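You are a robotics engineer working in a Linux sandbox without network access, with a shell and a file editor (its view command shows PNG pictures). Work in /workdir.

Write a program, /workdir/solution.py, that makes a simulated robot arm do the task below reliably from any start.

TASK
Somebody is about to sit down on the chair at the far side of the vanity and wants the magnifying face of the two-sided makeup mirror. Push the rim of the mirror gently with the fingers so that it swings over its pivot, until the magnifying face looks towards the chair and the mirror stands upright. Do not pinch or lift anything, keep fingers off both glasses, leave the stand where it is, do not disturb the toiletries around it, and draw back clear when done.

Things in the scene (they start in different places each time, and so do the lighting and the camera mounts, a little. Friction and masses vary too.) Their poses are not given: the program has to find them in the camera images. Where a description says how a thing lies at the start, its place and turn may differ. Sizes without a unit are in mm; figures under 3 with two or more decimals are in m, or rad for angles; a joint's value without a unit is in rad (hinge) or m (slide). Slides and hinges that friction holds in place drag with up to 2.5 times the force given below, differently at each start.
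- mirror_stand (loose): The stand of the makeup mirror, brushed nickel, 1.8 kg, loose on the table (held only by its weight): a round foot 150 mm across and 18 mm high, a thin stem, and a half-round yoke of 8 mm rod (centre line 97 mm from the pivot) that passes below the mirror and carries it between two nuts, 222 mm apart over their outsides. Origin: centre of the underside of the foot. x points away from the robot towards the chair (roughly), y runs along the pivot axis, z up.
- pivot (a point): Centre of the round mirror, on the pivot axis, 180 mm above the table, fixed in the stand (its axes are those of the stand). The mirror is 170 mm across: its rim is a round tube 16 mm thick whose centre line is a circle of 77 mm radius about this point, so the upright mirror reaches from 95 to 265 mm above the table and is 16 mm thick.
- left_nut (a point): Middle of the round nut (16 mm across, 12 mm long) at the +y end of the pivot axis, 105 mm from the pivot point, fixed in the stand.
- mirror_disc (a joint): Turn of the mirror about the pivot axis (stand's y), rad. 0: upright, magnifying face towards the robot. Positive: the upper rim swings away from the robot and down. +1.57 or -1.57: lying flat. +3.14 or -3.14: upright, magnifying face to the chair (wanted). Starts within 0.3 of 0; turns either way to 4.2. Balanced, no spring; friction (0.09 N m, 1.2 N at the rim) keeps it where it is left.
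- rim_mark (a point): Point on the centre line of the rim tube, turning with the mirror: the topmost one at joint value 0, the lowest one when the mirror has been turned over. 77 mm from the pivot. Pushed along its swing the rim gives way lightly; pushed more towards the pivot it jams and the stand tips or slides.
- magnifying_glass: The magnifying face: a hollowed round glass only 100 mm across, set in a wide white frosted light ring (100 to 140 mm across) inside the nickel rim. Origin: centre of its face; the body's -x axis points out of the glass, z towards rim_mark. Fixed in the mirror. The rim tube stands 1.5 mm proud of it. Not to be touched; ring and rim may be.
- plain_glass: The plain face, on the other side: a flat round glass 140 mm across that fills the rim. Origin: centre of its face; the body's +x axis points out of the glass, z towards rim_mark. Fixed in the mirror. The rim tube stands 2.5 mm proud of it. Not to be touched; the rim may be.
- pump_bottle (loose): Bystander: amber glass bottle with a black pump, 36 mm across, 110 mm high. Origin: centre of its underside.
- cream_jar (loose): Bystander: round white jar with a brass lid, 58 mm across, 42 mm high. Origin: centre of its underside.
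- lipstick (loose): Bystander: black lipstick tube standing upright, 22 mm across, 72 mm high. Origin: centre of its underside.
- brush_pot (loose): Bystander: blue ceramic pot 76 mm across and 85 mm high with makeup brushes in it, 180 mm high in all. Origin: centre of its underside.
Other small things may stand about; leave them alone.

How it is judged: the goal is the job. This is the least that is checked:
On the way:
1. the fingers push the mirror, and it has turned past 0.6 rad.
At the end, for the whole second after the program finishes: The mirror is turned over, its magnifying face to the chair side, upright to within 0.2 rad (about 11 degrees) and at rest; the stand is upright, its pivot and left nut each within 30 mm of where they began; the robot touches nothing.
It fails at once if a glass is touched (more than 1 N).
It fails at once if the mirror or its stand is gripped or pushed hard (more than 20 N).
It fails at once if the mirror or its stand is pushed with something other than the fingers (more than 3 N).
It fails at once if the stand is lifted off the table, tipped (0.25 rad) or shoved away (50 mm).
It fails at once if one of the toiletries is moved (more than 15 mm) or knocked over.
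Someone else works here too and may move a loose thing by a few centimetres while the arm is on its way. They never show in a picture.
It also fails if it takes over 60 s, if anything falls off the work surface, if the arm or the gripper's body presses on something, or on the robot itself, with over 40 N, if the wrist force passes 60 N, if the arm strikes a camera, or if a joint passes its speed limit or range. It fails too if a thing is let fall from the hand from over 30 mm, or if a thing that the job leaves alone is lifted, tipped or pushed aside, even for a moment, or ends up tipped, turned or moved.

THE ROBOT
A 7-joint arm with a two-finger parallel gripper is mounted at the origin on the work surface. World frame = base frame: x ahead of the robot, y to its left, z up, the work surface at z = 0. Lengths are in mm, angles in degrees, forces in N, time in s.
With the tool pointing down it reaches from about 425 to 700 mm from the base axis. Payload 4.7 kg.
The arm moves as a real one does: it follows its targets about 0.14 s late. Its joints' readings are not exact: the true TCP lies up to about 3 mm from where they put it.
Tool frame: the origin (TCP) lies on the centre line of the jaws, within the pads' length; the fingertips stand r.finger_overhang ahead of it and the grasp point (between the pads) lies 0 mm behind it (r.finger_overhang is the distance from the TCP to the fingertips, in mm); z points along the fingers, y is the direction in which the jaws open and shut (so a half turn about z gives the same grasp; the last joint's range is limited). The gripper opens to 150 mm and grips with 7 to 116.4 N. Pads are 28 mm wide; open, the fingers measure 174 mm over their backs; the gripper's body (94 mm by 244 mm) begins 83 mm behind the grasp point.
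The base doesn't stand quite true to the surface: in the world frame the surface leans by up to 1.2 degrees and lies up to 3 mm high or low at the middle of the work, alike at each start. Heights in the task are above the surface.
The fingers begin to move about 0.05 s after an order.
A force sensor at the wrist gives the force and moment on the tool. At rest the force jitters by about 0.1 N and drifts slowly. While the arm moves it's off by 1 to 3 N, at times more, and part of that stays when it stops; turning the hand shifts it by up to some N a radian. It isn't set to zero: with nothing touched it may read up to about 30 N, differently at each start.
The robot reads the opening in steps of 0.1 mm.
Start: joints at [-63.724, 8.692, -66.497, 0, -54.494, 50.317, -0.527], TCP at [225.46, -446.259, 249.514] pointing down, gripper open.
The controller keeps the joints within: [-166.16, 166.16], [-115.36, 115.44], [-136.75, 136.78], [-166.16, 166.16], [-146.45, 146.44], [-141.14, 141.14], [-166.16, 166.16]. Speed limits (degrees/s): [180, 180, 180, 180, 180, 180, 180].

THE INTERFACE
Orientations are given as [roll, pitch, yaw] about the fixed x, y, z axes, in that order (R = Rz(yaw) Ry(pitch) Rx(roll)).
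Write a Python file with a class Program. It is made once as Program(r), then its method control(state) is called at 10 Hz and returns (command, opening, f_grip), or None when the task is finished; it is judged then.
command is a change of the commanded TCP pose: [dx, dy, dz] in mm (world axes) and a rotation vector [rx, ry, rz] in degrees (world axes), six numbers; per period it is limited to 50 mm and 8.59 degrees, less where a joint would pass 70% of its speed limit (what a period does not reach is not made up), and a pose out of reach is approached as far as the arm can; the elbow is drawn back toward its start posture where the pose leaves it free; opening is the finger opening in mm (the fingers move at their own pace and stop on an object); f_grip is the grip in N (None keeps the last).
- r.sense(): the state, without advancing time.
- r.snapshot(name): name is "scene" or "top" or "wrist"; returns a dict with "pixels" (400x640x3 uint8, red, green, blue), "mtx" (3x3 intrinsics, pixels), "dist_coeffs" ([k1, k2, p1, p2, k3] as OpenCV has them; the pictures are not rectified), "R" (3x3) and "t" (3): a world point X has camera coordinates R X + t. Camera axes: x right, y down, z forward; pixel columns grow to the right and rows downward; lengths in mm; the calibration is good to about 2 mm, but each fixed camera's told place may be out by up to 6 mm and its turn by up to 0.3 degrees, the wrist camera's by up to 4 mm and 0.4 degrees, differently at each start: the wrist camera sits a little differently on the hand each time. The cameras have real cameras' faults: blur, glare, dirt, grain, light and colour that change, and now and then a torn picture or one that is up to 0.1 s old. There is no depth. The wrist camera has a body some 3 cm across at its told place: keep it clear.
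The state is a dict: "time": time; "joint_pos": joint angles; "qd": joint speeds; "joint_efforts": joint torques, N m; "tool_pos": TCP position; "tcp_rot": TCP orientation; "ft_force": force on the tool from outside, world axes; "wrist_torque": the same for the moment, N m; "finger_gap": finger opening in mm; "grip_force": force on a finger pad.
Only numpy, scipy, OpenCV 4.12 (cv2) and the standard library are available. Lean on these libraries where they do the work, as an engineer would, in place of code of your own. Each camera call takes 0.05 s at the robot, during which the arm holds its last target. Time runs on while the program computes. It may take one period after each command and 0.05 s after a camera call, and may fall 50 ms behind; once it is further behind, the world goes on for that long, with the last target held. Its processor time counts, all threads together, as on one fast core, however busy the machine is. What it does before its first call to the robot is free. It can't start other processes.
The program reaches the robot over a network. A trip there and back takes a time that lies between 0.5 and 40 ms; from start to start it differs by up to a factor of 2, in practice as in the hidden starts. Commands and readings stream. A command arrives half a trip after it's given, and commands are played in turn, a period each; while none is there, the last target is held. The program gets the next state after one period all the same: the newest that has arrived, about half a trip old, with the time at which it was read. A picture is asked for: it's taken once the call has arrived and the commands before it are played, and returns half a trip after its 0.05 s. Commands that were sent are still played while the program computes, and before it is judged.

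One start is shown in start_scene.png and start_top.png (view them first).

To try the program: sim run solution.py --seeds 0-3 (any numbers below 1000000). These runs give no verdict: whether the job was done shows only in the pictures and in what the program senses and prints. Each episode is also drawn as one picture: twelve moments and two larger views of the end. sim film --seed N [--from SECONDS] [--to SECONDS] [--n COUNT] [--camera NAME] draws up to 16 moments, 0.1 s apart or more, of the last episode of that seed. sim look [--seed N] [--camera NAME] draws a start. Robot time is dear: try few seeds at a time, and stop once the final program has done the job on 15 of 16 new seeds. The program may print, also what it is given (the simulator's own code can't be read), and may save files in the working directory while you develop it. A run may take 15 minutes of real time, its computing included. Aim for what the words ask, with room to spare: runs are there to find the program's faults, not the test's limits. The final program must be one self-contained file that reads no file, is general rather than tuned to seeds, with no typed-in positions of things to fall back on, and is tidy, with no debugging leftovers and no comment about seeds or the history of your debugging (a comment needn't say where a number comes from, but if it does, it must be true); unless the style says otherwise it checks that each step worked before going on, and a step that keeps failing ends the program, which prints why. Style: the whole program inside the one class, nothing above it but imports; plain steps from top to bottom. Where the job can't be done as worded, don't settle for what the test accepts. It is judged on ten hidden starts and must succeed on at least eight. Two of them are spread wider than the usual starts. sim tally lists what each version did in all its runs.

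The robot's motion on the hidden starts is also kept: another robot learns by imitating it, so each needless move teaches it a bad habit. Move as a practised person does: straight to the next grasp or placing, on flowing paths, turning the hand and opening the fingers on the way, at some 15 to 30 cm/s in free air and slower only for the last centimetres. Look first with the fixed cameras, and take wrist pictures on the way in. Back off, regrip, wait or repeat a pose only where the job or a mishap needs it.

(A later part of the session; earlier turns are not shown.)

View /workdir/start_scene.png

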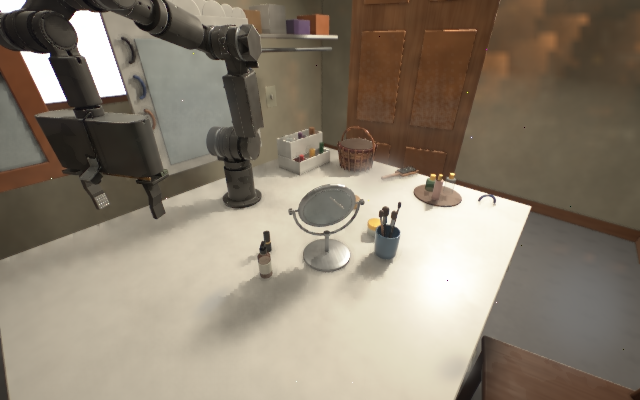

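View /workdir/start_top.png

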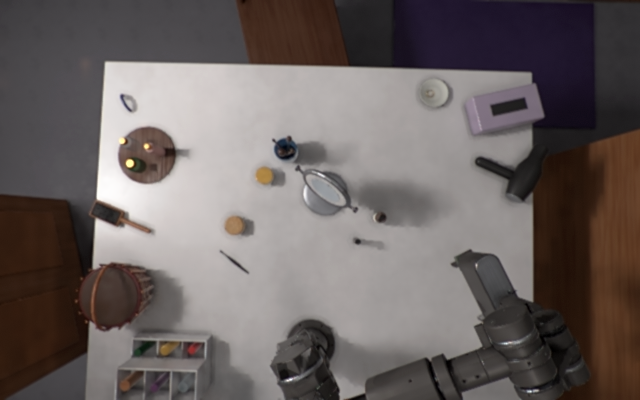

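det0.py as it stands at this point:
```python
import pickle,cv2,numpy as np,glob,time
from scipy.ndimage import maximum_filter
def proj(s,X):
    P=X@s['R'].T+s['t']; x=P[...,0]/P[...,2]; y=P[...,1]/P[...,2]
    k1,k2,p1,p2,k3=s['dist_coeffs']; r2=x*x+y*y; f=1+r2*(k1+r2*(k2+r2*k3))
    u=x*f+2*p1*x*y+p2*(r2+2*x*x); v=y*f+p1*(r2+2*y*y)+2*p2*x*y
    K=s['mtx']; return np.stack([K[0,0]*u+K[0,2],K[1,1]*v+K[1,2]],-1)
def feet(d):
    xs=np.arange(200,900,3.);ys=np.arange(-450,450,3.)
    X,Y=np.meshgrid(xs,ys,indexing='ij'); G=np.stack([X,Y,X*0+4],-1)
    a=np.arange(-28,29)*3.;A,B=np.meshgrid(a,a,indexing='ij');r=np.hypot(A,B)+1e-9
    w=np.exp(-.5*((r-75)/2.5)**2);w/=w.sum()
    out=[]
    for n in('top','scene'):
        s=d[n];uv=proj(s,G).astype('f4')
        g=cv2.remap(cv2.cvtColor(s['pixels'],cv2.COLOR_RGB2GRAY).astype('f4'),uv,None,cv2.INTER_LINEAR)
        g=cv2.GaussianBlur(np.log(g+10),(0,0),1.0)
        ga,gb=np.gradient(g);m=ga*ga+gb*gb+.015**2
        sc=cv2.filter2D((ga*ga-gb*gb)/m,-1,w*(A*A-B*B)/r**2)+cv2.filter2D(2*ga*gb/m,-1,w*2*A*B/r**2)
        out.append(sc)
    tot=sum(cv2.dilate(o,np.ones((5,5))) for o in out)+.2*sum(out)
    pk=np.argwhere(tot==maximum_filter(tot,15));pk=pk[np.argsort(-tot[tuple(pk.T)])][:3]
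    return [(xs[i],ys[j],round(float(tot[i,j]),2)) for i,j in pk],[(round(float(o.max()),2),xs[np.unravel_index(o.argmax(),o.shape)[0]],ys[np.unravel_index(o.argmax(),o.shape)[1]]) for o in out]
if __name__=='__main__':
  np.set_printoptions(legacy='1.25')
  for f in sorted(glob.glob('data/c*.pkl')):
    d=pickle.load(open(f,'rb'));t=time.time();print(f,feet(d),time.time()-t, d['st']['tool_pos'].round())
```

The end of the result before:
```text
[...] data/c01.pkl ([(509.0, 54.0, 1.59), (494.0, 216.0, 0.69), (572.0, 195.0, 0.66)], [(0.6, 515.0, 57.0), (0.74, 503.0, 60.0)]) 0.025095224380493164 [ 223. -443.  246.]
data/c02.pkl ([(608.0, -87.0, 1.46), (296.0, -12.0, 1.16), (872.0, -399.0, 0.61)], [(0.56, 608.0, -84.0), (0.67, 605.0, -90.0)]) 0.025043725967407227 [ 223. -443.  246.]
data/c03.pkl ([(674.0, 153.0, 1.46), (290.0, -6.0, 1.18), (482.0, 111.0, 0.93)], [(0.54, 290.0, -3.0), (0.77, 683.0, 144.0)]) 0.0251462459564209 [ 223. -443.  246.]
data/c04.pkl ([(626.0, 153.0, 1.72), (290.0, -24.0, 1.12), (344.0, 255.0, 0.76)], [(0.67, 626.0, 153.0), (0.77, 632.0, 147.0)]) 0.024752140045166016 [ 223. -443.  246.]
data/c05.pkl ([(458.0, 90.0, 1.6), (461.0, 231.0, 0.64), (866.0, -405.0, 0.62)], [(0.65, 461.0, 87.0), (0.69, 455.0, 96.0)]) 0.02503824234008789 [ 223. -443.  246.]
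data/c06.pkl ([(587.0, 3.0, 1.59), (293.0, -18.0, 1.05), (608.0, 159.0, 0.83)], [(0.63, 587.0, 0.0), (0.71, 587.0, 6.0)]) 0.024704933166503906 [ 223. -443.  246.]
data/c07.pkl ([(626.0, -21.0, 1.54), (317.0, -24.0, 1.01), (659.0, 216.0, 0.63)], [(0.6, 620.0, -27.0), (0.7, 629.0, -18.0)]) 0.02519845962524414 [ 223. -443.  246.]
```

```bash
cd /workdir; cat > ex1.py <<'E'
import numpy as np, pickle, cv2
from scipy.spatial.transform import Rotation as Ro
exec(open('/workdir/det0.py').read().split("if __name__")[0])
class Program:
    def __init__(s,r):
        s.r=r; s.g=s.run(); s.log=[]; s.pics=[]
    def control(s,st):
        s.st=st; s.log.append((st,getattr(s,'p',None)))
        return next(s.g,None)
    def go(s,p,R,T):
        p0,R0=s.p,s.R; rv=(R*R0.inv()).as_rotvec(); n=int(T*10)
        for i in range(1,n+1):
            u=i/n;u=u*u*(3-2*u); q=p0+(np.array(p)-p0)*u; Q=Ro.from_rotvec(rv*u)*R0
            c=np.r_[q-s.p,(Q*s.R.inv()).as_rotvec(degrees=True)]; s.p,s.R=q,Q
            yield c,0,20
        for i in range(3): yield np.zeros(6),0,20
    def pic(s):
        d={n:s.r.snapshot(n) for n in ("scene","top","wrist")}; d['st']=s.r.sense(); s.pics.append(d)
    def run(s):
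        s.p=s.st['tool_pos'].copy(); s.R=Ro.from_euler('xyz',s.st['tcp_rot'],degrees=True)
        s.pic(); x,y,_=feet(s.pics[0])[0][0]; print(x,y)
        D=lambda yaw,t=0: Ro.from_euler('z',yaw,degrees=True)*Ro.from_euler('y',-t,degrees=True)*Ro.from_euler('xyz',[180,0,180],degrees=True)
        yield from s.go([x-120,y-150,360],D(-20),2.5); s.pic()
        yield from s.go([x-70,y,330],D(0),1.2); s.pic()
        yield from s.go([x-60,y,290],D(0),.6); s.pic()
        yield from s.go([x+60,y,320],D(0),1); s.pic()
        yield from s.go([x-60,y,340],D(0,20),1); s.pic()
        a=np.radians(-32);e=np.array([np.cos(a),np.sin(a),0]);Z=np.array([0,0,1.])
        yield from s.go(e*600+Z*340,D(-32),2)
        yield from s.go(e*650+Z*200,D(-32),1); s.pic()
        yield from s.go(e*900+Z*200,D(-32),3); s.pic()
        print(s.st['tool_pos'],np.hypot(*s.st['tool_pos'][:2]),s.st['tcp_rot'],s.st['joint_pos'])
        s.p=s.st['tool_pos'].copy(); s.R=Ro.from_euler('xyz',s.st['tcp_rot'],degrees=True)
        yield from s.go(e*550+Z*290,D(-32),2)
        yield from s.go(e*330+Z*290,D(-32),2.5)
        print(s.st['tool_pos'],np.hypot(*s.st['tool_pos'][:2]),s.st['tcp_rot'],s.st['joint_pos'])
        pickle.dump((s.log,s.pics),open('/workdir/ex1.pkl','wb'))
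E
sim run ex1.py --seeds 0; ls pics
python3 - <<'E'
import pickle,cv2,numpy as np
log,p=pickle.load(open('/workdir/ex1.pkl','rb'))
def tile(ims,c): return np.vstack([np.hstack(ims[i:i+c]) for i in range(0,len(ims),c)])
cv2.imwrite('/workdir/a.png',tile([d['wrist']['pixels'][:,:,::-1] for d in p[1:7]],3))
cv2.imwrite('/workdir/b.png',tile([d['scene']['pixels'][:,:,::-1] for d in p[2:8]],3))
np.set_printoptions(precision=1,suppress=True,linewidth=200)
for st,c in log[::3]: print(round(st['time'],2),c,st['tool_pos'],round(np.hypot(*st['tool_pos'][:2])),st['joint_pos'],st['ft_force'],round(st['finger_gap']))
E
```

View /workdir/a.png

View /workdir/b.png

```text
seed 0: ran (23.1 s)
  peaks (forces smoothed over 0.04 s; joint_speed as a share of its limit): {'wrist_N': 3.08, 'joint_speed': 0.56}
  printed:
    608.0 -87.0
    [ 686.86554992 -430.82950419  170.01480197] 810.8010516422729 [-179.68147497    4.94788747  148.28152071] [-3.23074385e+01  7.03448787e+01 -8.15237123e-03 -2.76765931e-01
     -6.26929743e-03  1.04689646e+02 -6.56983763e-01]
    [ 279.96149842 -174.82323395  289.81998569] 330.06302992534694 [ 1.79961904e+02 -1.63153537e-02  1.47997579e+02] [-3.28363894e+01 -1.67252621e+01 -8.33150231e+01  4.12555026e-02
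     -6.43472332e+01  4.90798685e+01 -8.17566525e-01]
seed 0 drawn, picture: /workdir/pics/film_9_0.png
1 run
film_9_0.png
0.0 None [ 223.  -443.1  245.6] 496 [-64.    9.1 -66.5   0.3 -54.8  50.6  -0.5] [  7.3  14.3 -24. ] 150
0.53 [ 233.6 -435.   250.2] [ 226.4 -441.8  246.6] 496 [-63.6   9.  -66.5   0.2 -54.8  50.6  -0.5] [  6.3  14.4 -25.9] 112
0.83 [ 261.5 -413.2  262.2] [ 248.1 -430.5  258.6] 497 [-60.6   8.1 -65.9   0.1 -54.8  51.   -1. ] [  5.4  13.3 -24. ] 46
1.13 [ 301.3 -382.2  279.4] [ 281.8 -403.4  273.7] 492 [-55.6   7.5 -64.5   0.  -55.3  52.3  -1.6] [  7.4  14.8 -24.3] 1
1.43 [ 347.6 -346.3  299.4] [ 324.8 -369.5  295.1] 492 [-49.3   7.5 -61.7   0.  -55.6  54.4  -2.3] [  7.1  13.2 -24.5] 0
1.73 [ 394.7 -309.6  319.7] [ 370.3 -331.   315.9] 497 [-42.4   9.  -57.4   0.  -55.6  57.3  -3.1] [  7.7  15.5 -24. ] 0
2.03 [ 437.3 -276.4  338.1] [ 415.4 -295.6  335.6] 510 [-35.9  11.7 -51.9  -0.  -54.7  60.8  -4.2] [  8.2  14.8 -23.7] 0
2.33 [ 469.8 -251.1  352.2] [ 453.7 -265.5  352.3] 526 [-30.8  15.  -46.1  -0.1 -53.3  64.6  -5.4] [  7.2  15.8 -23.6] 0
2.63 [ 486.8 -238.   359.5] [ 481.4 -244.8  361.4] 540 [-27.3  18.  -41.6  -0.1 -51.7  67.6  -6.4] [  6.8  14.  -24. ] 0
2.93 [ 488. -237.  360.] [ 490.6 -238.6  363.8] 546 [-26.3  19.2 -40.   -0.2 -51.   68.9  -6.8] [  6.6  14.1 -24. ] 0
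3.48 [ 491.7 -225.9  357.8] [ 490.1 -241.1  364.1] 546 [-26.5  19.2 -40.   -0.2 -50.8  69.   -6.8] [  6.1  14.1 -24.2] 0
3.78 [ 506.8 -180.6  348.7] [ 502.2 -212.2  358.2] 545 [-23.2  18.4 -41.7  -0.2 -50.9  67.8  -7.5] [  6.9  12.8 -22.6] 0
4.08 [ 525.  -125.9  337.8] [ 519.  -159.3  348. ] 543 [-17.4  17.5 -44.2  -0.2 -51.2  66.1  -8.6] [  6.9  12.4 -23.6] 0
4.38 [537.  -90.  330.6] [ 534.3 -107.1  339. ] 545 [-11.7  17.4 -45.5  -0.2 -51.2  64.9  -9.7] [  4.6  15.2 -24.3] 0
4.68 [538. -87. 330.] [539.6 -89.5 335.8] 547 [ -9.7  17.5 -45.8  -0.2 -51.   64.6 -10.3] [  6.   13.1 -23.9] 0
5.23 [540.6 -87.  319.6] [540.9 -89.7 332.4] 548 [ -9.8  17.7 -46.   -0.1 -50.9  64.3 -10.2] [  6.3  13.4 -23.3] 0
5.53 [547.3 -87.  293. ] [546.2 -90.5 310.1] 554 [ -9.8  17.7 -49.   -0.1 -50.7  61.7 -10.1] [  6.6  13.6 -23.4] 0
5.83 [548. -87. 290.] [549.9 -91.2 294.5] 557 [ -9.8  17.8 -50.9  -0.1 -50.4  59.9 -10. ] [  6.4  13.7 -24.5] 0
6.38 [560.5 -87.  293.1] [551.5 -90.  291.5] 559 [ -9.7  18.1 -50.9  -0.1 -50.4  59.8 -10. ] [  5.7  13.5 -24.8] 0
6.68 [608. -87. 305.] [582.  -90.  298.6] 589 [ -9.2  23.7 -43.4  -0.1 -48.   64.2  -9.5] [  7.5  13.6 -23.4] 0
6.98 [655.5 -87.  316.9] [633.7 -90.  311. ] 640 [ -8.4  34.5 -28.4  -0.1 -42.3  74.1  -8.8] [  7.1  13.9 -23.2] 0
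7.28 [668. -87. 320.] [668.1 -89.9 317.9] 674 [ -8.   43.3 -16.2  -0.1 -35.4  84.3  -8.4] [  7.4  13.8 -24.2] 0
7.83 [664.6 -87.  320.6] [671.1 -89.9 322.6] 677 [ -8.   44.  -15.   -0.1 -33.3  86.8  -8.3] [  7.1  14.1 -24.1] 0
8.13 [625.8 -87.  327. ] [656.6 -87.5 327.8] 662 [ -8.2  34.9 -26.9   0.3 -38.1  75.9  -8.5] [  7.2  14.2 -24.1] 0
8.43 [573.9 -87.  335.7] [607.4 -88.  339.5] 614 [ -9.9  15.8 -49.8   1.8 -44.9  57.3  -9.8] [  4.9  12.8 -24. ] 0
8.73 [548. -87. 340.] [562.2 -88.1 347.5] 569 [-12.2   1.1 -66.    3.8 -48.1  45.7 -11.8] [  6.2  14.  -23.5] 0
9.03 [548. -87. 340.] [551.5 -88.8 345.7] 559 [-13.1  -2.1 -69.7   4.4 -49.   42.9 -12.5] [  6.1  13.4 -23.7] 0
9.57 [ 545.6 -101.   340. ] [549.2 -93.6 343.2] 557 [-13.7  -2.1 -69.8   4.5 -49.3  42.7 -12.4] [  6.9  14.2 -24.1] 0
9.88 [ 539.5 -136.9  340. ] [ 545.7 -117.2  343.5] 558 [-16.    0.5 -66.6   4.3 -49.6  45.2 -11.2] [  5.7  14.7 -24. ] 0
10.18 [ 531.3 -185.2  340. ] [ 539.  -160.5  343.7] 562 [-19.8   5.  -60.9   3.6 -49.8  49.7  -9.1] [  5.9  15.7 -24. ] 0
10.47 [ 522.6 -236.7  340. ] [ 528.5 -210.2  342.6] 569 [-24.1  11.3 -53.3   2.6 -49.7  55.7  -6.5] [  6.9  14.3 -23.8] 0
10.78 [ 514.9 -281.9  340. ] [ 520.3 -259.9  342.6] 582 [-28.   18.4 -44.6   1.5 -48.6  62.6  -4. ] [  5.2  12.5 -23.3] 0
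11.07 [ 509.9 -311.5  340. ] [ 511.7 -302.6  342.3] 595 [-31.3  24.8 -36.6   0.4 -46.8  69.3  -1.9] [  7.  14. -25.] 0
11.38 [ 508.8 -318.   340. ] [ 508.8 -322.4  342.8] 602 [-32.7  28.3 -32.2  -0.2 -45.3  73.3  -0.9] [  6.5  13.3 -24.1] 0
11.68 [ 510.  -318.7  336.1] [ 510.2 -322.6  344. ] 604 [-32.6  28.5 -31.8  -0.3 -44.8  73.8  -0.8] [  6.4  13.9 -23.8] 0
11.97 [ 523.8 -327.3  290.7] [ 518.  -325.5  325.5] 612 [-32.4  28.6 -34.2  -0.3 -44.5  71.5  -0.8] [  7.   13.6 -23.6] 0
12.28 [ 542.1 -338.7  230.2] [ 534.9 -335.9  268.3] 632 [-32.4  29.9 -40.   -0.3 -43.6  65.5  -0.7] [  6.4  15.6 -24.5] 0
12.57 [ 551.2 -344.4  200. ] [ 549.9 -345.3  216. ] 649 [-32.4  32.1 -43.8  -0.3 -42.2  61.   -0.7] [  7.1  15.1 -25.2] 0
12.88 [ 551.2 -344.4  200. ] [ 553.8 -347.8  204.8] 654 [-32.4  32.6 -44.5  -0.3 -42.   59.9  -0.7] [  6.6  14.3 -23.9] 0
13.43 [ 557.2 -348.2  200. ] [ 554.1 -348.   200.2] 654 [-32.4  33.1 -44.4  -0.3 -42.   59.8  -0.7] [  6.2  15.2 -23.9] 0
13.72 [ 573.3 -358.2  200. ] [ 565.4 -355.2  202.6] 668 [-32.4  35.6 -40.8  -0.3 -41.   61.7  -0.7] [  5.6  14.6 -24.1] 0
14.03 [ 597.  -373.1  200. ] [ 585.4 -367.8  202.9] 691 [-32.4  40.5 -34.2  -0.3 -38.8  65.7  -0.7] [  5.4  13.8 -23.9] 0
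14.32 [ 625.9 -391.1  200. ] [ 611.8 -384.4  202.9] 723 [-32.4  47.9 -23.9  -0.3 -34.7  72.7  -0.7] [  6.4  14.7 -24.2] 0
14.62 [ 657.2 -410.7  200. ] [ 643.5 -404.4  203.9] 760 [-32.4  60.   -7.2  -0.3 -23.4  88.4  -0.7] [  7.1  13.2 -23.2] 0
14.93 [ 688.6 -430.3  200. ] [ 660.5 -414.9  202. ] 780 [-32.4  65.1  -4.4  -0.3  -1.3 107.1  -0.7] [  6.9  13.3 -23. ] 0
15.22 [ 717.4 -448.3  200. ] [ 666.4 -417.9  188.5] 787 [-32.3  66.1  -4.9  -0.3   0.4 107.1  -0.7] [  6.9  14.6 -23.7] 0
15.53 [ 741.2 -463.1  200. ] [ 674.9 -423.3  178.1] 797 [-32.3  67.8  -3.3  -0.3   0.4 106.   -0.7] [  6.3  14.  -23.9] 0
15.82 [ 757.3 -473.2  200. ] [ 682.4 -428.   173.5] 806 [-32.3  69.9  -0.3  -0.3   0.1 105.6  -0.7] [  6.9  14.3 -24.2] 0
16.12 [ 763.2 -476.9  200. ] [ 686.1 -430.3  170.6] 810 [-32.3  70.3  -0.   -0.3   0.  104.9  -0.7] [  6.9  14.2 -24.2] 0
16.43 [ 763.2 -476.9  200. ] [ 686.9 -430.8  170. ] 811 [-32.3  70.3  -0.   -0.3  -0.  104.7  -0.7] [  6.4  13.9 -23.9] 0
16.97 [ 673.5 -422.4  177.3] [ 684.2 -428.9  166.1] 807 [-32.3  68.4  -1.   -0.2 -11.3  94.7  -0.7] [  6.7  13.2 -25.8] 0
17.27 [ 639.3 -400.7  195.9] [ 662.3 -415.   183.1] 782 [-32.3  57.  -14.7  -0.2 -23.5  80.3  -0.6] [  6.9  13.6 -23.3] 0
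17.57 [ 593.1 -371.6  221. ] [ 622.6 -389.4  206.3] 734 [-32.3  45.6 -28.   -0.1 -30.9  71.9  -0.6] [  6.4  16.9 -26. ] 0
17.87 [ 544.  -340.5  247.8] [ 574.9 -358.7  233.7] 678 [-32.3  35.2 -38.5  -0.1 -36.9  66.9  -0.5] [  7.4  15.6 -24.4] 0
18.17 [ 500.9 -313.2  271.3] [ 527.9 -328.5  260.3] 622 [-32.3  26.5 -46.1  -0.  -41.8  64.   -0.5] [  6.2  13.6 -24.9] 0
18.47 [ 472.6 -295.4  286.6] [ 490.7 -304.6  281.2] 578 [-32.3  20.2 -50.7   0.  -45.6  62.7  -0.5] [  6.6  14.4 -24.6] 0
18.77 [ 466.4 -291.5  290. ] [ 469.4 -292.3  289.6] 553 [-32.4  17.1 -53.1   0.  -47.6  62.1  -0.5] [  6.   14.1 -23.4] 0
19.07 [ 465.6 -290.9  290. ] [ 466.4 -291.3  289.4] 550 [-32.5  16.8 -53.2   0.  -48.2  61.8  -0.5] [  6.5  14.  -24.2] 0
19.37 [ 453.6 -283.5  290. ] [ 461.3 -288.2  289.8] 544 [-32.5  15.9 -54.2   0.  -49.   61.   -0.5] [  6.9  13.8 -24.7] 0
19.67 [ 430.7 -269.2  290. ] [ 444.1 -277.4  290.1] 524 [-32.5  12.6 -57.6   0.  -50.6  59.1  -0.5] [  6.7  14.5 -24.9] 0
19.97 [ 400.8 -250.4  290. ] [ 417.7 -260.8  290.3] 492 [-32.6   7.7 -62.7   0.  -52.9  56.7  -0.5] [  6.8  12.9 -23.7] 0
20.27 [ 367.5 -229.7  290. ] [ 385.9 -241.   290.7] 455 [-32.6   1.9 -68.3   0.  -55.5  54.2  -0.5] [  6.8  12.9 -23.6] 0
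20.57 [ 335.  -209.3  290. ] [ 352.6 -220.2  291. ] 416 [-32.7  -4.1 -73.6   0.  -58.2  52.2  -0.6] [  6.8  14.1 -24.1] 0
20.87 [ 306.9 -191.8  290. ] [ 321.7 -200.9  291.1] 379 [-32.7  -9.6 -78.1   0.  -60.7  50.8  -0.7] [  7.   14.  -24.1] 0
21.17 [ 287.3 -179.5  290. ] [ 297.2 -185.6  290.3] 350 [-32.8 -13.8 -81.3   0.  -62.7  49.8  -0.8] [  7.4  14.  -23.8] 0
21.47 [ 279.9 -174.9  290. ] [ 282.7 -176.5  290. ] 333 [-32.8 -16.3 -83.    0.  -64.   49.3  -0.8] [  6.4  14.  -24. ] 0
21.77 [ 279.9 -174.9  290. ] [ 280.  -174.8  289.8] 330 [-32.8 -16.7 -83.3   0.  -64.3  49.1  -0.8] [  6.8  14.4 -23.9] 0
```

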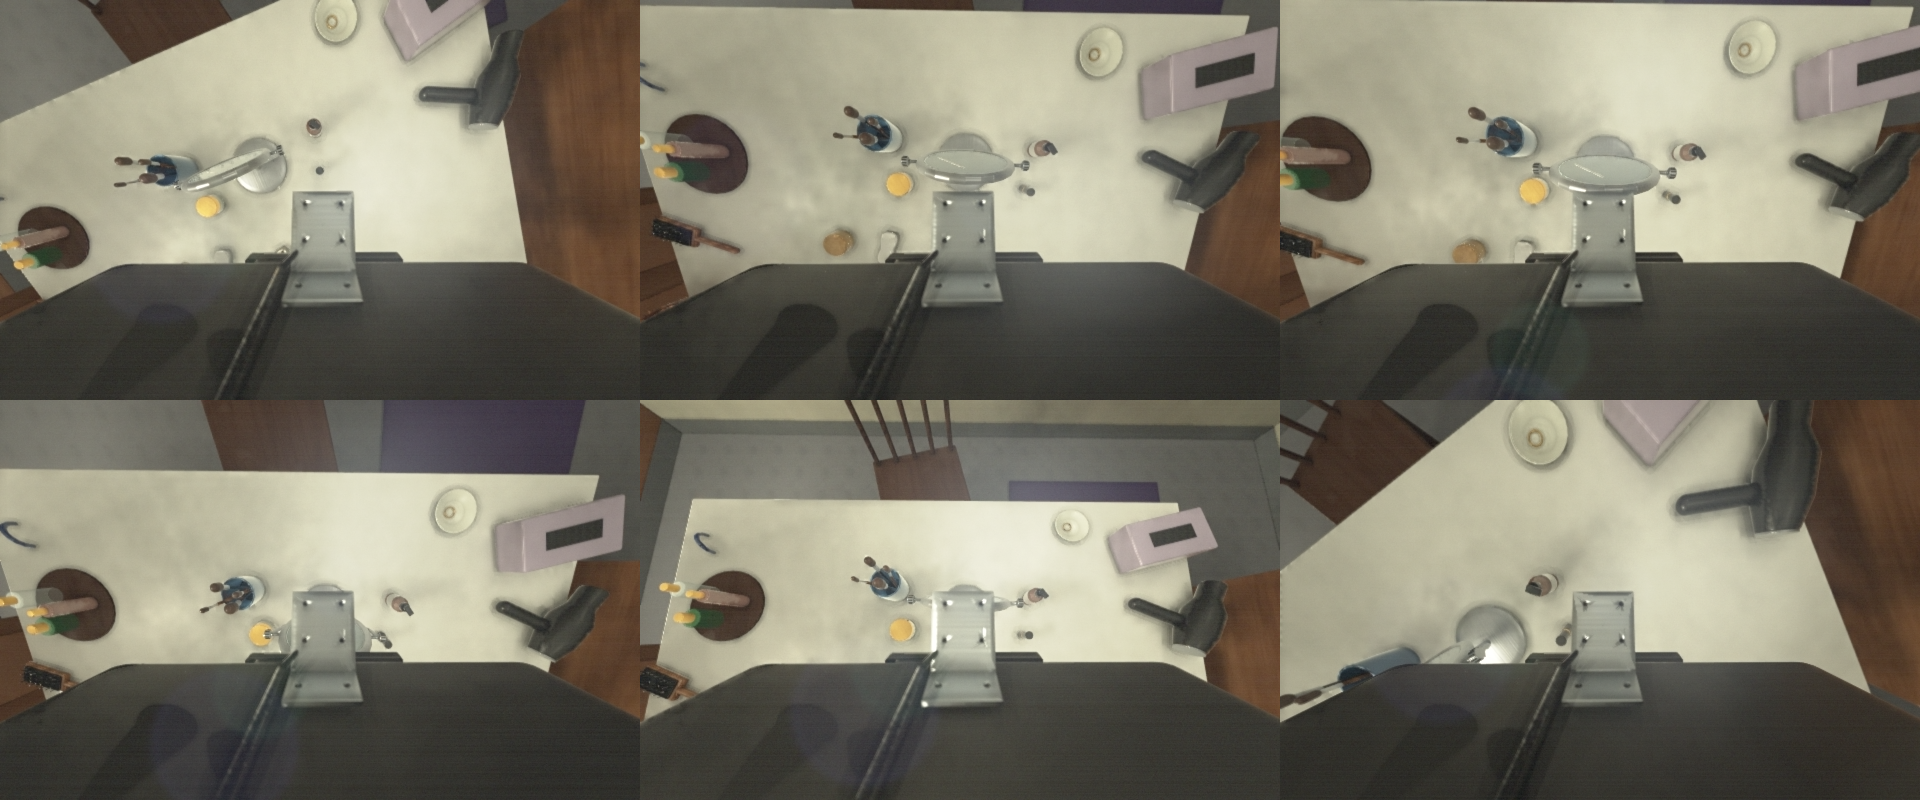

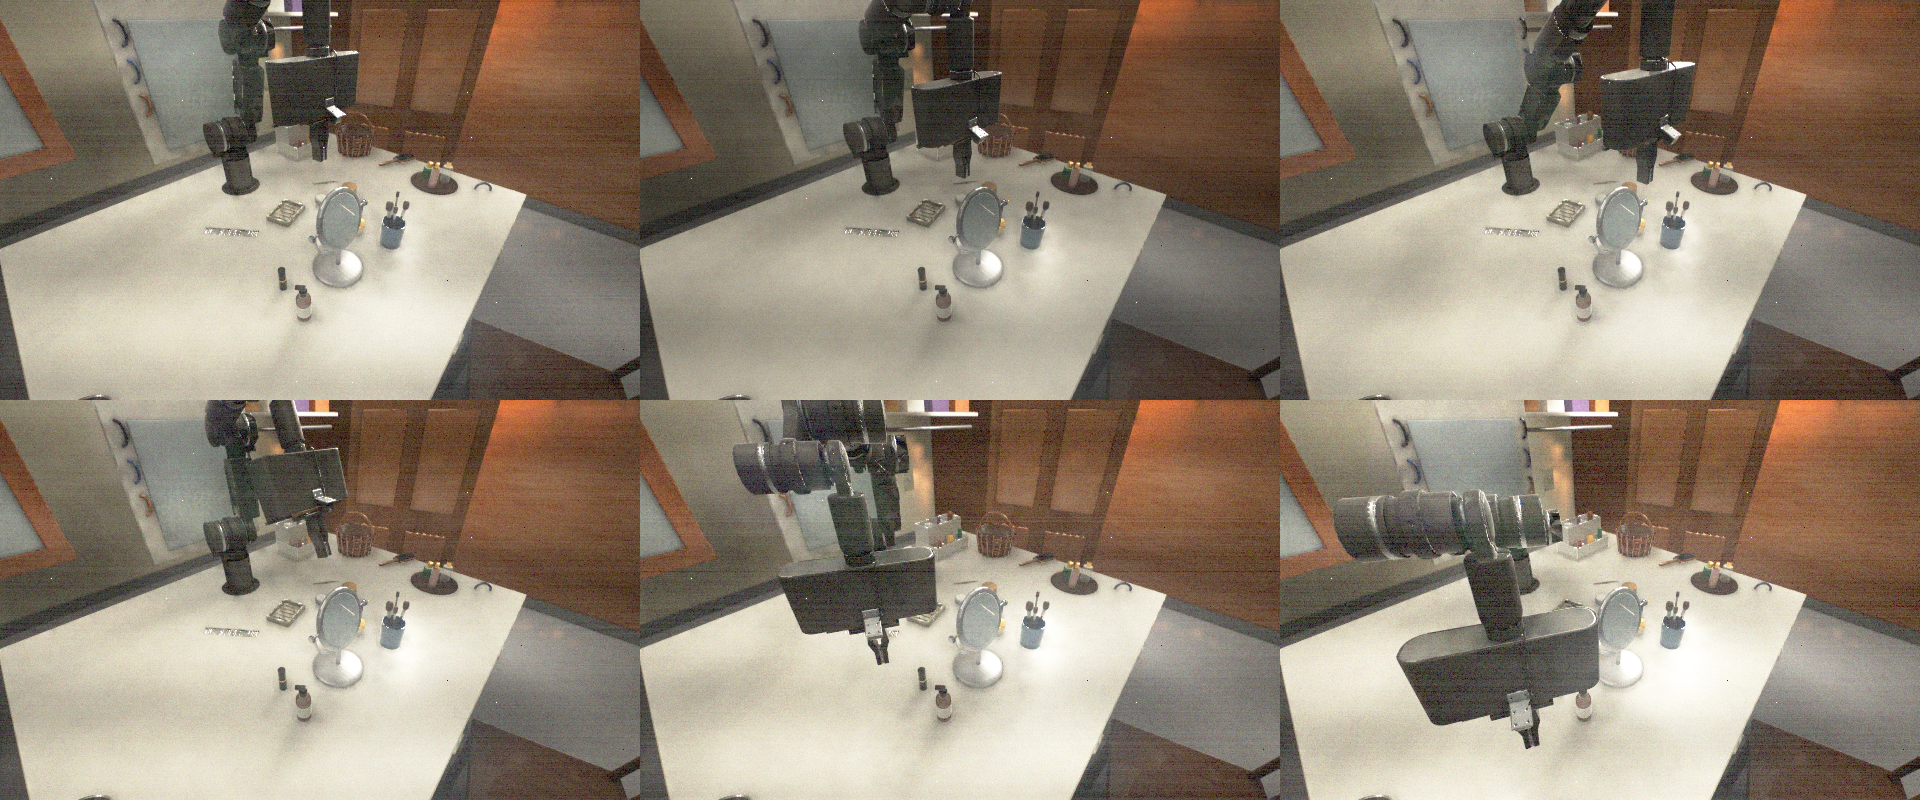

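```bash
cd /workdir; cat > k.py <<'E'
import pickle,cv2,numpy as np
from scipy.optimize import least_squares
log,p=pickle.load(open('/workdir/ex1.pkl','rb'))
np.set_printoptions(precision=1,suppress=True,linewidth=200)
Q=np.radians([s['joint_pos'] for s,_ in log]);P=np.array([s['tool_pos'] for s,_ in log]);T=np.array([s['time'] for s,_ in log])
m=abs(Q[:,3])<.01;q=Q[m];X=P[m]
a1=q[:,1];a2=a1-q[:,2];a3=a2-q[:,4];a4=a3+q[:,5]
r=X[:,0]*np.cos(q[:,0])+X[:,1]*np.sin(q[:,0])
A=np.vstack([np.c_[np.sin([a1,a2,a3,a4]).T,0*r],np.c_[np.cos([a1,a2,a3,a4]).T,1+0*r]])
x,res,*_=np.linalg.lstsq(A,np.r_[r,X[:,2]],rcond=None);print(x,np.sqrt(res/len(A)), (X[:,1]*np.cos(q[:,0])-X[:,0]*np.sin(q[:,0])).mean())
C=np.array([P[0] if c is None else c for _,c in log])+([225.46,-446.259,249.514]-P[0])
for i in range(4,135,2):
    print(round(T[i],2),C[i],P[i]-C[i],P[i]-(C[i-1]*.5+C[i-2]*.5), P[i]-C[i-2])
z=lambda im,x0,x1,y0,y1,f:cv2.resize(im[y0:y1,x0:x1,::-1],None,fx=f,fy=f,interpolation=cv2.INTER_CUBIC)
g=lambda im:(255*(im/255)**.6).astype('u1')
cv2.imwrite('a.png',np.vstack([np.hstack([z(p[3]['wrist']['pixels'],240,410,110,210,5),z(p[1]['wrist']['pixels'],150,320,110,210,5)]),np.hstack([g(z(p[7]['scene']['pixels'],200,285,280,360,10)),g(z(p[3]['scene']['pixels'],285,370,120,200,10))])]))
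E
python3 k.py
```

View /workdir/a.png

```text
[341.6 372.3 114.9 351.1 241.1] [0.] 3.908366258852288
0.63 [ 243.6 -432.1  257.4] [-12.   -7.7  -7.4] [-1.5  0.5 -2.9] [ 1.4  2.7 -1.7]
0.83 [ 263.9 -416.3  266.1] [-15.8 -14.2  -7.6] [-0.2 -2.  -0.8] [4.5 1.6 1.2]
1.03 [ 289.5 -396.4  277.1] [-20.3 -16.8  -9. ] [-0.9 -1.7 -0.6] [5.2 3.1 2. ]
1.23 [ 318.7 -373.7  289.8] [-23.3 -19.1 -10.2] [-1.2 -1.9 -0.7] [5.9 3.6 2.4]
1.43 [ 350.  -349.4  303.3] [-25.2 -20.1  -8.2] [-1.7 -1.8  1.9] [6.1 4.2 5.3]
1.63 [ 381.7 -324.7  316.9] [-26.3 -19.5  -7.6] [-2.5 -1.1  2.6] [5.4 5.1 6.1]
1.83 [ 412.1 -301.   330.1] [-26.3 -17.7  -7.4] [-3.6 -0.   2.4] [4.1 6.  5.7]
2.03 [ 439.7 -279.5  342. ] [-24.4 -16.1  -6.3] [-3.9 -0.1  2.5] [3.2 5.4 5.6]
2.23 [ 462.9 -261.6  352. ] [-20.8 -13.1  -4.7] [-3.8  0.1  2.6] [2.3 4.9 5.3]
2.43 [ 479.9 -248.3  359.3] [-15.8  -9.   -2.5] [-3.5  0.6  2.8] [1.2 4.2 4.8]
2.63 [ 489.2 -241.1  363.3] [-7.7 -3.7 -1.9] [-1.3  1.3  0.9] [1.5 3.5 2.1]
2.83 [ 490.4 -240.1  363.9] [ 0.4  3.5 -0.3] [ 1.1  4.  -0. ] [1.7 4.5 0.3]
3.03 [ 490.4 -240.1  363.9] [-0.3 -0.1  0. ] [-0.3 -0.1  0. ] [-0.3 -0.1  0. ]
3.48 [ 494.1 -229.   361.6] [ -4.1 -12.1   2.5] [-0.9 -2.4  0.5] [-0.4 -1.   0.2]
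3.68 [ 503.4 -201.2  356.1] [ -6.3 -24.5   4.5] [ 0.9 -2.9  0.2] [ 3.   3.3 -1.1]
3.88 [ 515.4 -165.1  348.9] [ -8.5 -30.4   6.2] [ 0.6 -3.1  0.7] [ 3.6  5.7 -1.1]
4.08 [ 527.5 -129.   341.6] [ -8.5 -30.3   6.3] [ 0.5 -3.5  0.9] [ 3.6  5.8 -0.9]
4.28 [ 536.7 -101.2  336.1] [ -6.8 -22.5   5. ] [-0.1 -2.5  0.9] [ 2.5  5.2 -0.6]
4.48 [540.4 -90.1 333.9] [-3.1 -3.6  3.8] [-0.8  3.4  2.4] [0.6 7.5 1.6]
4.68 [540.4 -90.1 333.9] [-0.9  0.6  2. ] [-0.9  0.6  2. ] [-0.9  0.6  2. ]
5.13 [541.2 -90.1 330.9] [-0.8  0.5  3. ] [-0.   0.5  0.1] [-0.   0.5  0.1]
5.33 [545.4 -90.1 313.9] [-3.1  0.2 13.5] [0.3 0.2 0.2] [ 1.2  0.2 -3.5]
5.53 [549.7 -90.1 296.8] [-3.5 -0.4 13.2] [-0.4 -0.4  1. ] [ 0.8 -0.4 -3.8]
5.73 [550.4 -90.1 293.9] [-1.1 -1.   2.8] [-0.7 -1.   1.3] [-0.3 -1.  -0.2]
5.93 [550.4 -90.1 293.9] [-0.2 -1.1  0.4] [-0.2 -1.1  0.4] [-0.2 -1.1  0.4]
6.38 [562.9 -90.1 297. ] [-11.4   0.1  -5.5] [-0.6  0.1 -2.8] [ 1.1  0.1 -2.4]
6.58 [592.7 -90.1 304.4] [-24.9   0.2  -9.2] [-1.8  0.2 -3.4] [ 4.9  0.2 -1.7]
6.78 [628.2 -90.1 313.3] [-29.5   0.1 -10.6] [-2.8  0.1 -3.9] [ 6.1  0.1 -1.7]
6.98 [657.9 -90.1 320.7] [-24.2   0.1  -9.7] [-2.6  0.1 -4.3] [ 5.6  0.1 -2.3]
7.18 [670.4 -90.1 323.9] [-9.7  0.2 -7.1] [-1.8  0.2 -5.1] [ 2.8  0.2 -4. ]
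7.38 [670.4 -90.1 323.9] [-0.3  0.3 -4.9] [-0.3  0.3 -4.9] [-0.3  0.3 -4.9]
7.83 [667.1 -90.1 324.4] [ 4.1  0.2 -1.8] [ 0.7  0.2 -1.3] [ 0.7  0.2 -1.3]
8.03 [644.5 -90.1 328.2] [22.1  1.1 -3.4] [ 4.1  1.1 -0.4] [-0.5  1.1  0.3]
8.23 [610.4 -90.1 333.9] [31.6  2.4 -2.1] [5.6 2.4 2.2] [-2.5  2.4  3.6]
8.43 [576.3 -90.1 339.5] [31.1  2.1 -0.1] [5.9 2.1 4.1] [-3.   2.1  5.6]
8.63 [553.8 -90.1 343.3] [20.6  2.   2.2] [4.7 2.  4.9] [-2.  2.  6.]
8.83 [550.4 -90.1 343.9] [4.7 2.1 4.7] [3.  2.1 5. ] [1.3 2.1 5.3]
9.03 [550.4 -90.1 343.9] [1.1 1.3 1.9] [1.1 1.3 1.9] [1.1 1.3 1.9]
9.48 [549.3 -96.6 343.9] [ 0.8  5.7 -0.1] [-0.2  0.  -0.1] [-0.3 -0.8 -0.1]
9.68 [ 546.3 -114.1  343.9] [ 1.4 15.4 -1.9] [-1.   1.6 -1.9] [-1.6 -2.2 -1.9]
9.88 [ 542.  -140.   343.9] [ 3.8 22.8 -0.4] [ 0.4  3.  -0.4] [-0.6 -3.1 -0.4]
10.07 [ 536.6 -171.4  343.9] [ 4.8 26.4 -0.2] [ 0.8  2.6 -0.2] [-0.5 -5.  -0.2]
10.28 [ 530.8 -205.6  343.9] [ 5.1 28.8 -0.3] [ 0.8  3.1 -0.3] [-0.7 -5.4 -0.3]
10.48 [ 525.  -239.8  343.9] [ 3.4 29.6 -1.3] [-0.9  4.  -1.3] [-2.4 -4.6 -1.3]
10.68 [ 519.7 -271.2  343.9] [ 3.3 27.2 -1.2] [-0.7  3.9 -1.2] [-2.  -4.2 -1.2]
10.88 [ 515.3 -297.   343.9] [ 2.4 22.1 -1.3] [-0.8  3.1 -1.3] [-2.  -3.8 -1.3]
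11.08 [ 512.3 -314.6  343.9] [-0.6 12.  -1.5] [-2.7 -0.6 -1.5] [-3.6 -5.6 -1.5]
11.28 [ 511.2 -321.1  343.9] [-3.1  1.  -1.6] [-3.8 -3.  -1.6] [-4.2 -5.4 -1.6]
11.48 [ 511.2 -321.1  343.9] [-2.  -1.9 -0.5] [-2.  -1.9 -0.5] [-2.  -1.9 -0.5]
11.68 [ 512.4 -321.8  339.9] [-2.3 -0.8  4. ] [-1.1 -1.6  0.1] [-1.1 -1.6  0.1]
11.88 [ 520.4 -326.8  313.6] [-6.   3.2 25.7] [ 0.3 -0.8  4.7] [ 1.9 -1.8 -0.6]
12.08 [ 532.5 -334.3  273.9] [-9.5  5.9 34.3] [-0.3  0.2  4.1] [ 2.6 -1.6 -5.4]
12.28 [ 544.5 -341.8  234.1] [-9.6  6.  34.2] [-0.7  0.4  4.8] [ 2.5 -1.5 -5.6]
12.48 [ 552.5 -346.8  207.8] [-6.5  4.  22.4] [-0.9  0.5  3.9] [ 1.5 -1.  -3.9]
12.68 [ 553.7 -347.6  203.9] [-1.5  0.8  3.9] [-0.9  0.4  1.9] [-0.3  0.1 -0.1]
12.88 [ 553.7 -347.6  203.9] [ 0.1 -0.2  1. ] [ 0.1 -0.2  1. ] [ 0.1 -0.2  1. ]
13.32 [ 556.4 -349.2  203.9] [-2.2  1.2 -0.4] [ 0.2 -0.3 -0.4] [ 0.5 -0.5 -0.4]
13.52 [ 564.  -354.   203.9] [-8.6  5.2 -4.5] [-2.6  1.5 -4.5] [-1.   0.5 -4.5]
13.72 [ 575.7 -361.3  203.9] [-10.3   6.2  -1.3] [-1.2  0.5 -1.3] [ 1.5 -1.2 -1.3]
13.92 [ 590.8 -370.8  203.9] [-12.9   7.7  -0.9] [-1.3  0.5 -0.9] [ 2.3 -1.8 -0.9]
14.12 [ 608.6 -381.9  203.9] [-15.1   9.   -0.9] [-1.6  0.5 -0.9] [ 2.7 -2.2 -0.9]
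14.32 [ 628.3 -394.2  203.9] [-16.5   9.8  -0.9] [-1.7  0.5 -0.9] [ 3.2 -2.5 -0.9]
14.52 [ 649.1 -407.2  203.9] [-17.   10.   -0.5] [-1.3  0.2 -0.5] [ 3.8 -3.  -0.5]
14.72 [ 670.2 -420.4  203.9] [-18.3  10.8  -2.2] [-2.5  0.8 -2.2] [ 2.8 -2.5 -2.2]
14.92 [ 691.  -433.4  203.9] [-30.6  18.5  -1.9] [-15.    8.8  -1.9] [-9.8  5.5 -1.9]
15.12 [ 710.7 -445.7  203.9] [-46.6  28.8 -10.4] [-31.9  19.6 -10.4] [-26.9  16.5 -10.4]
```

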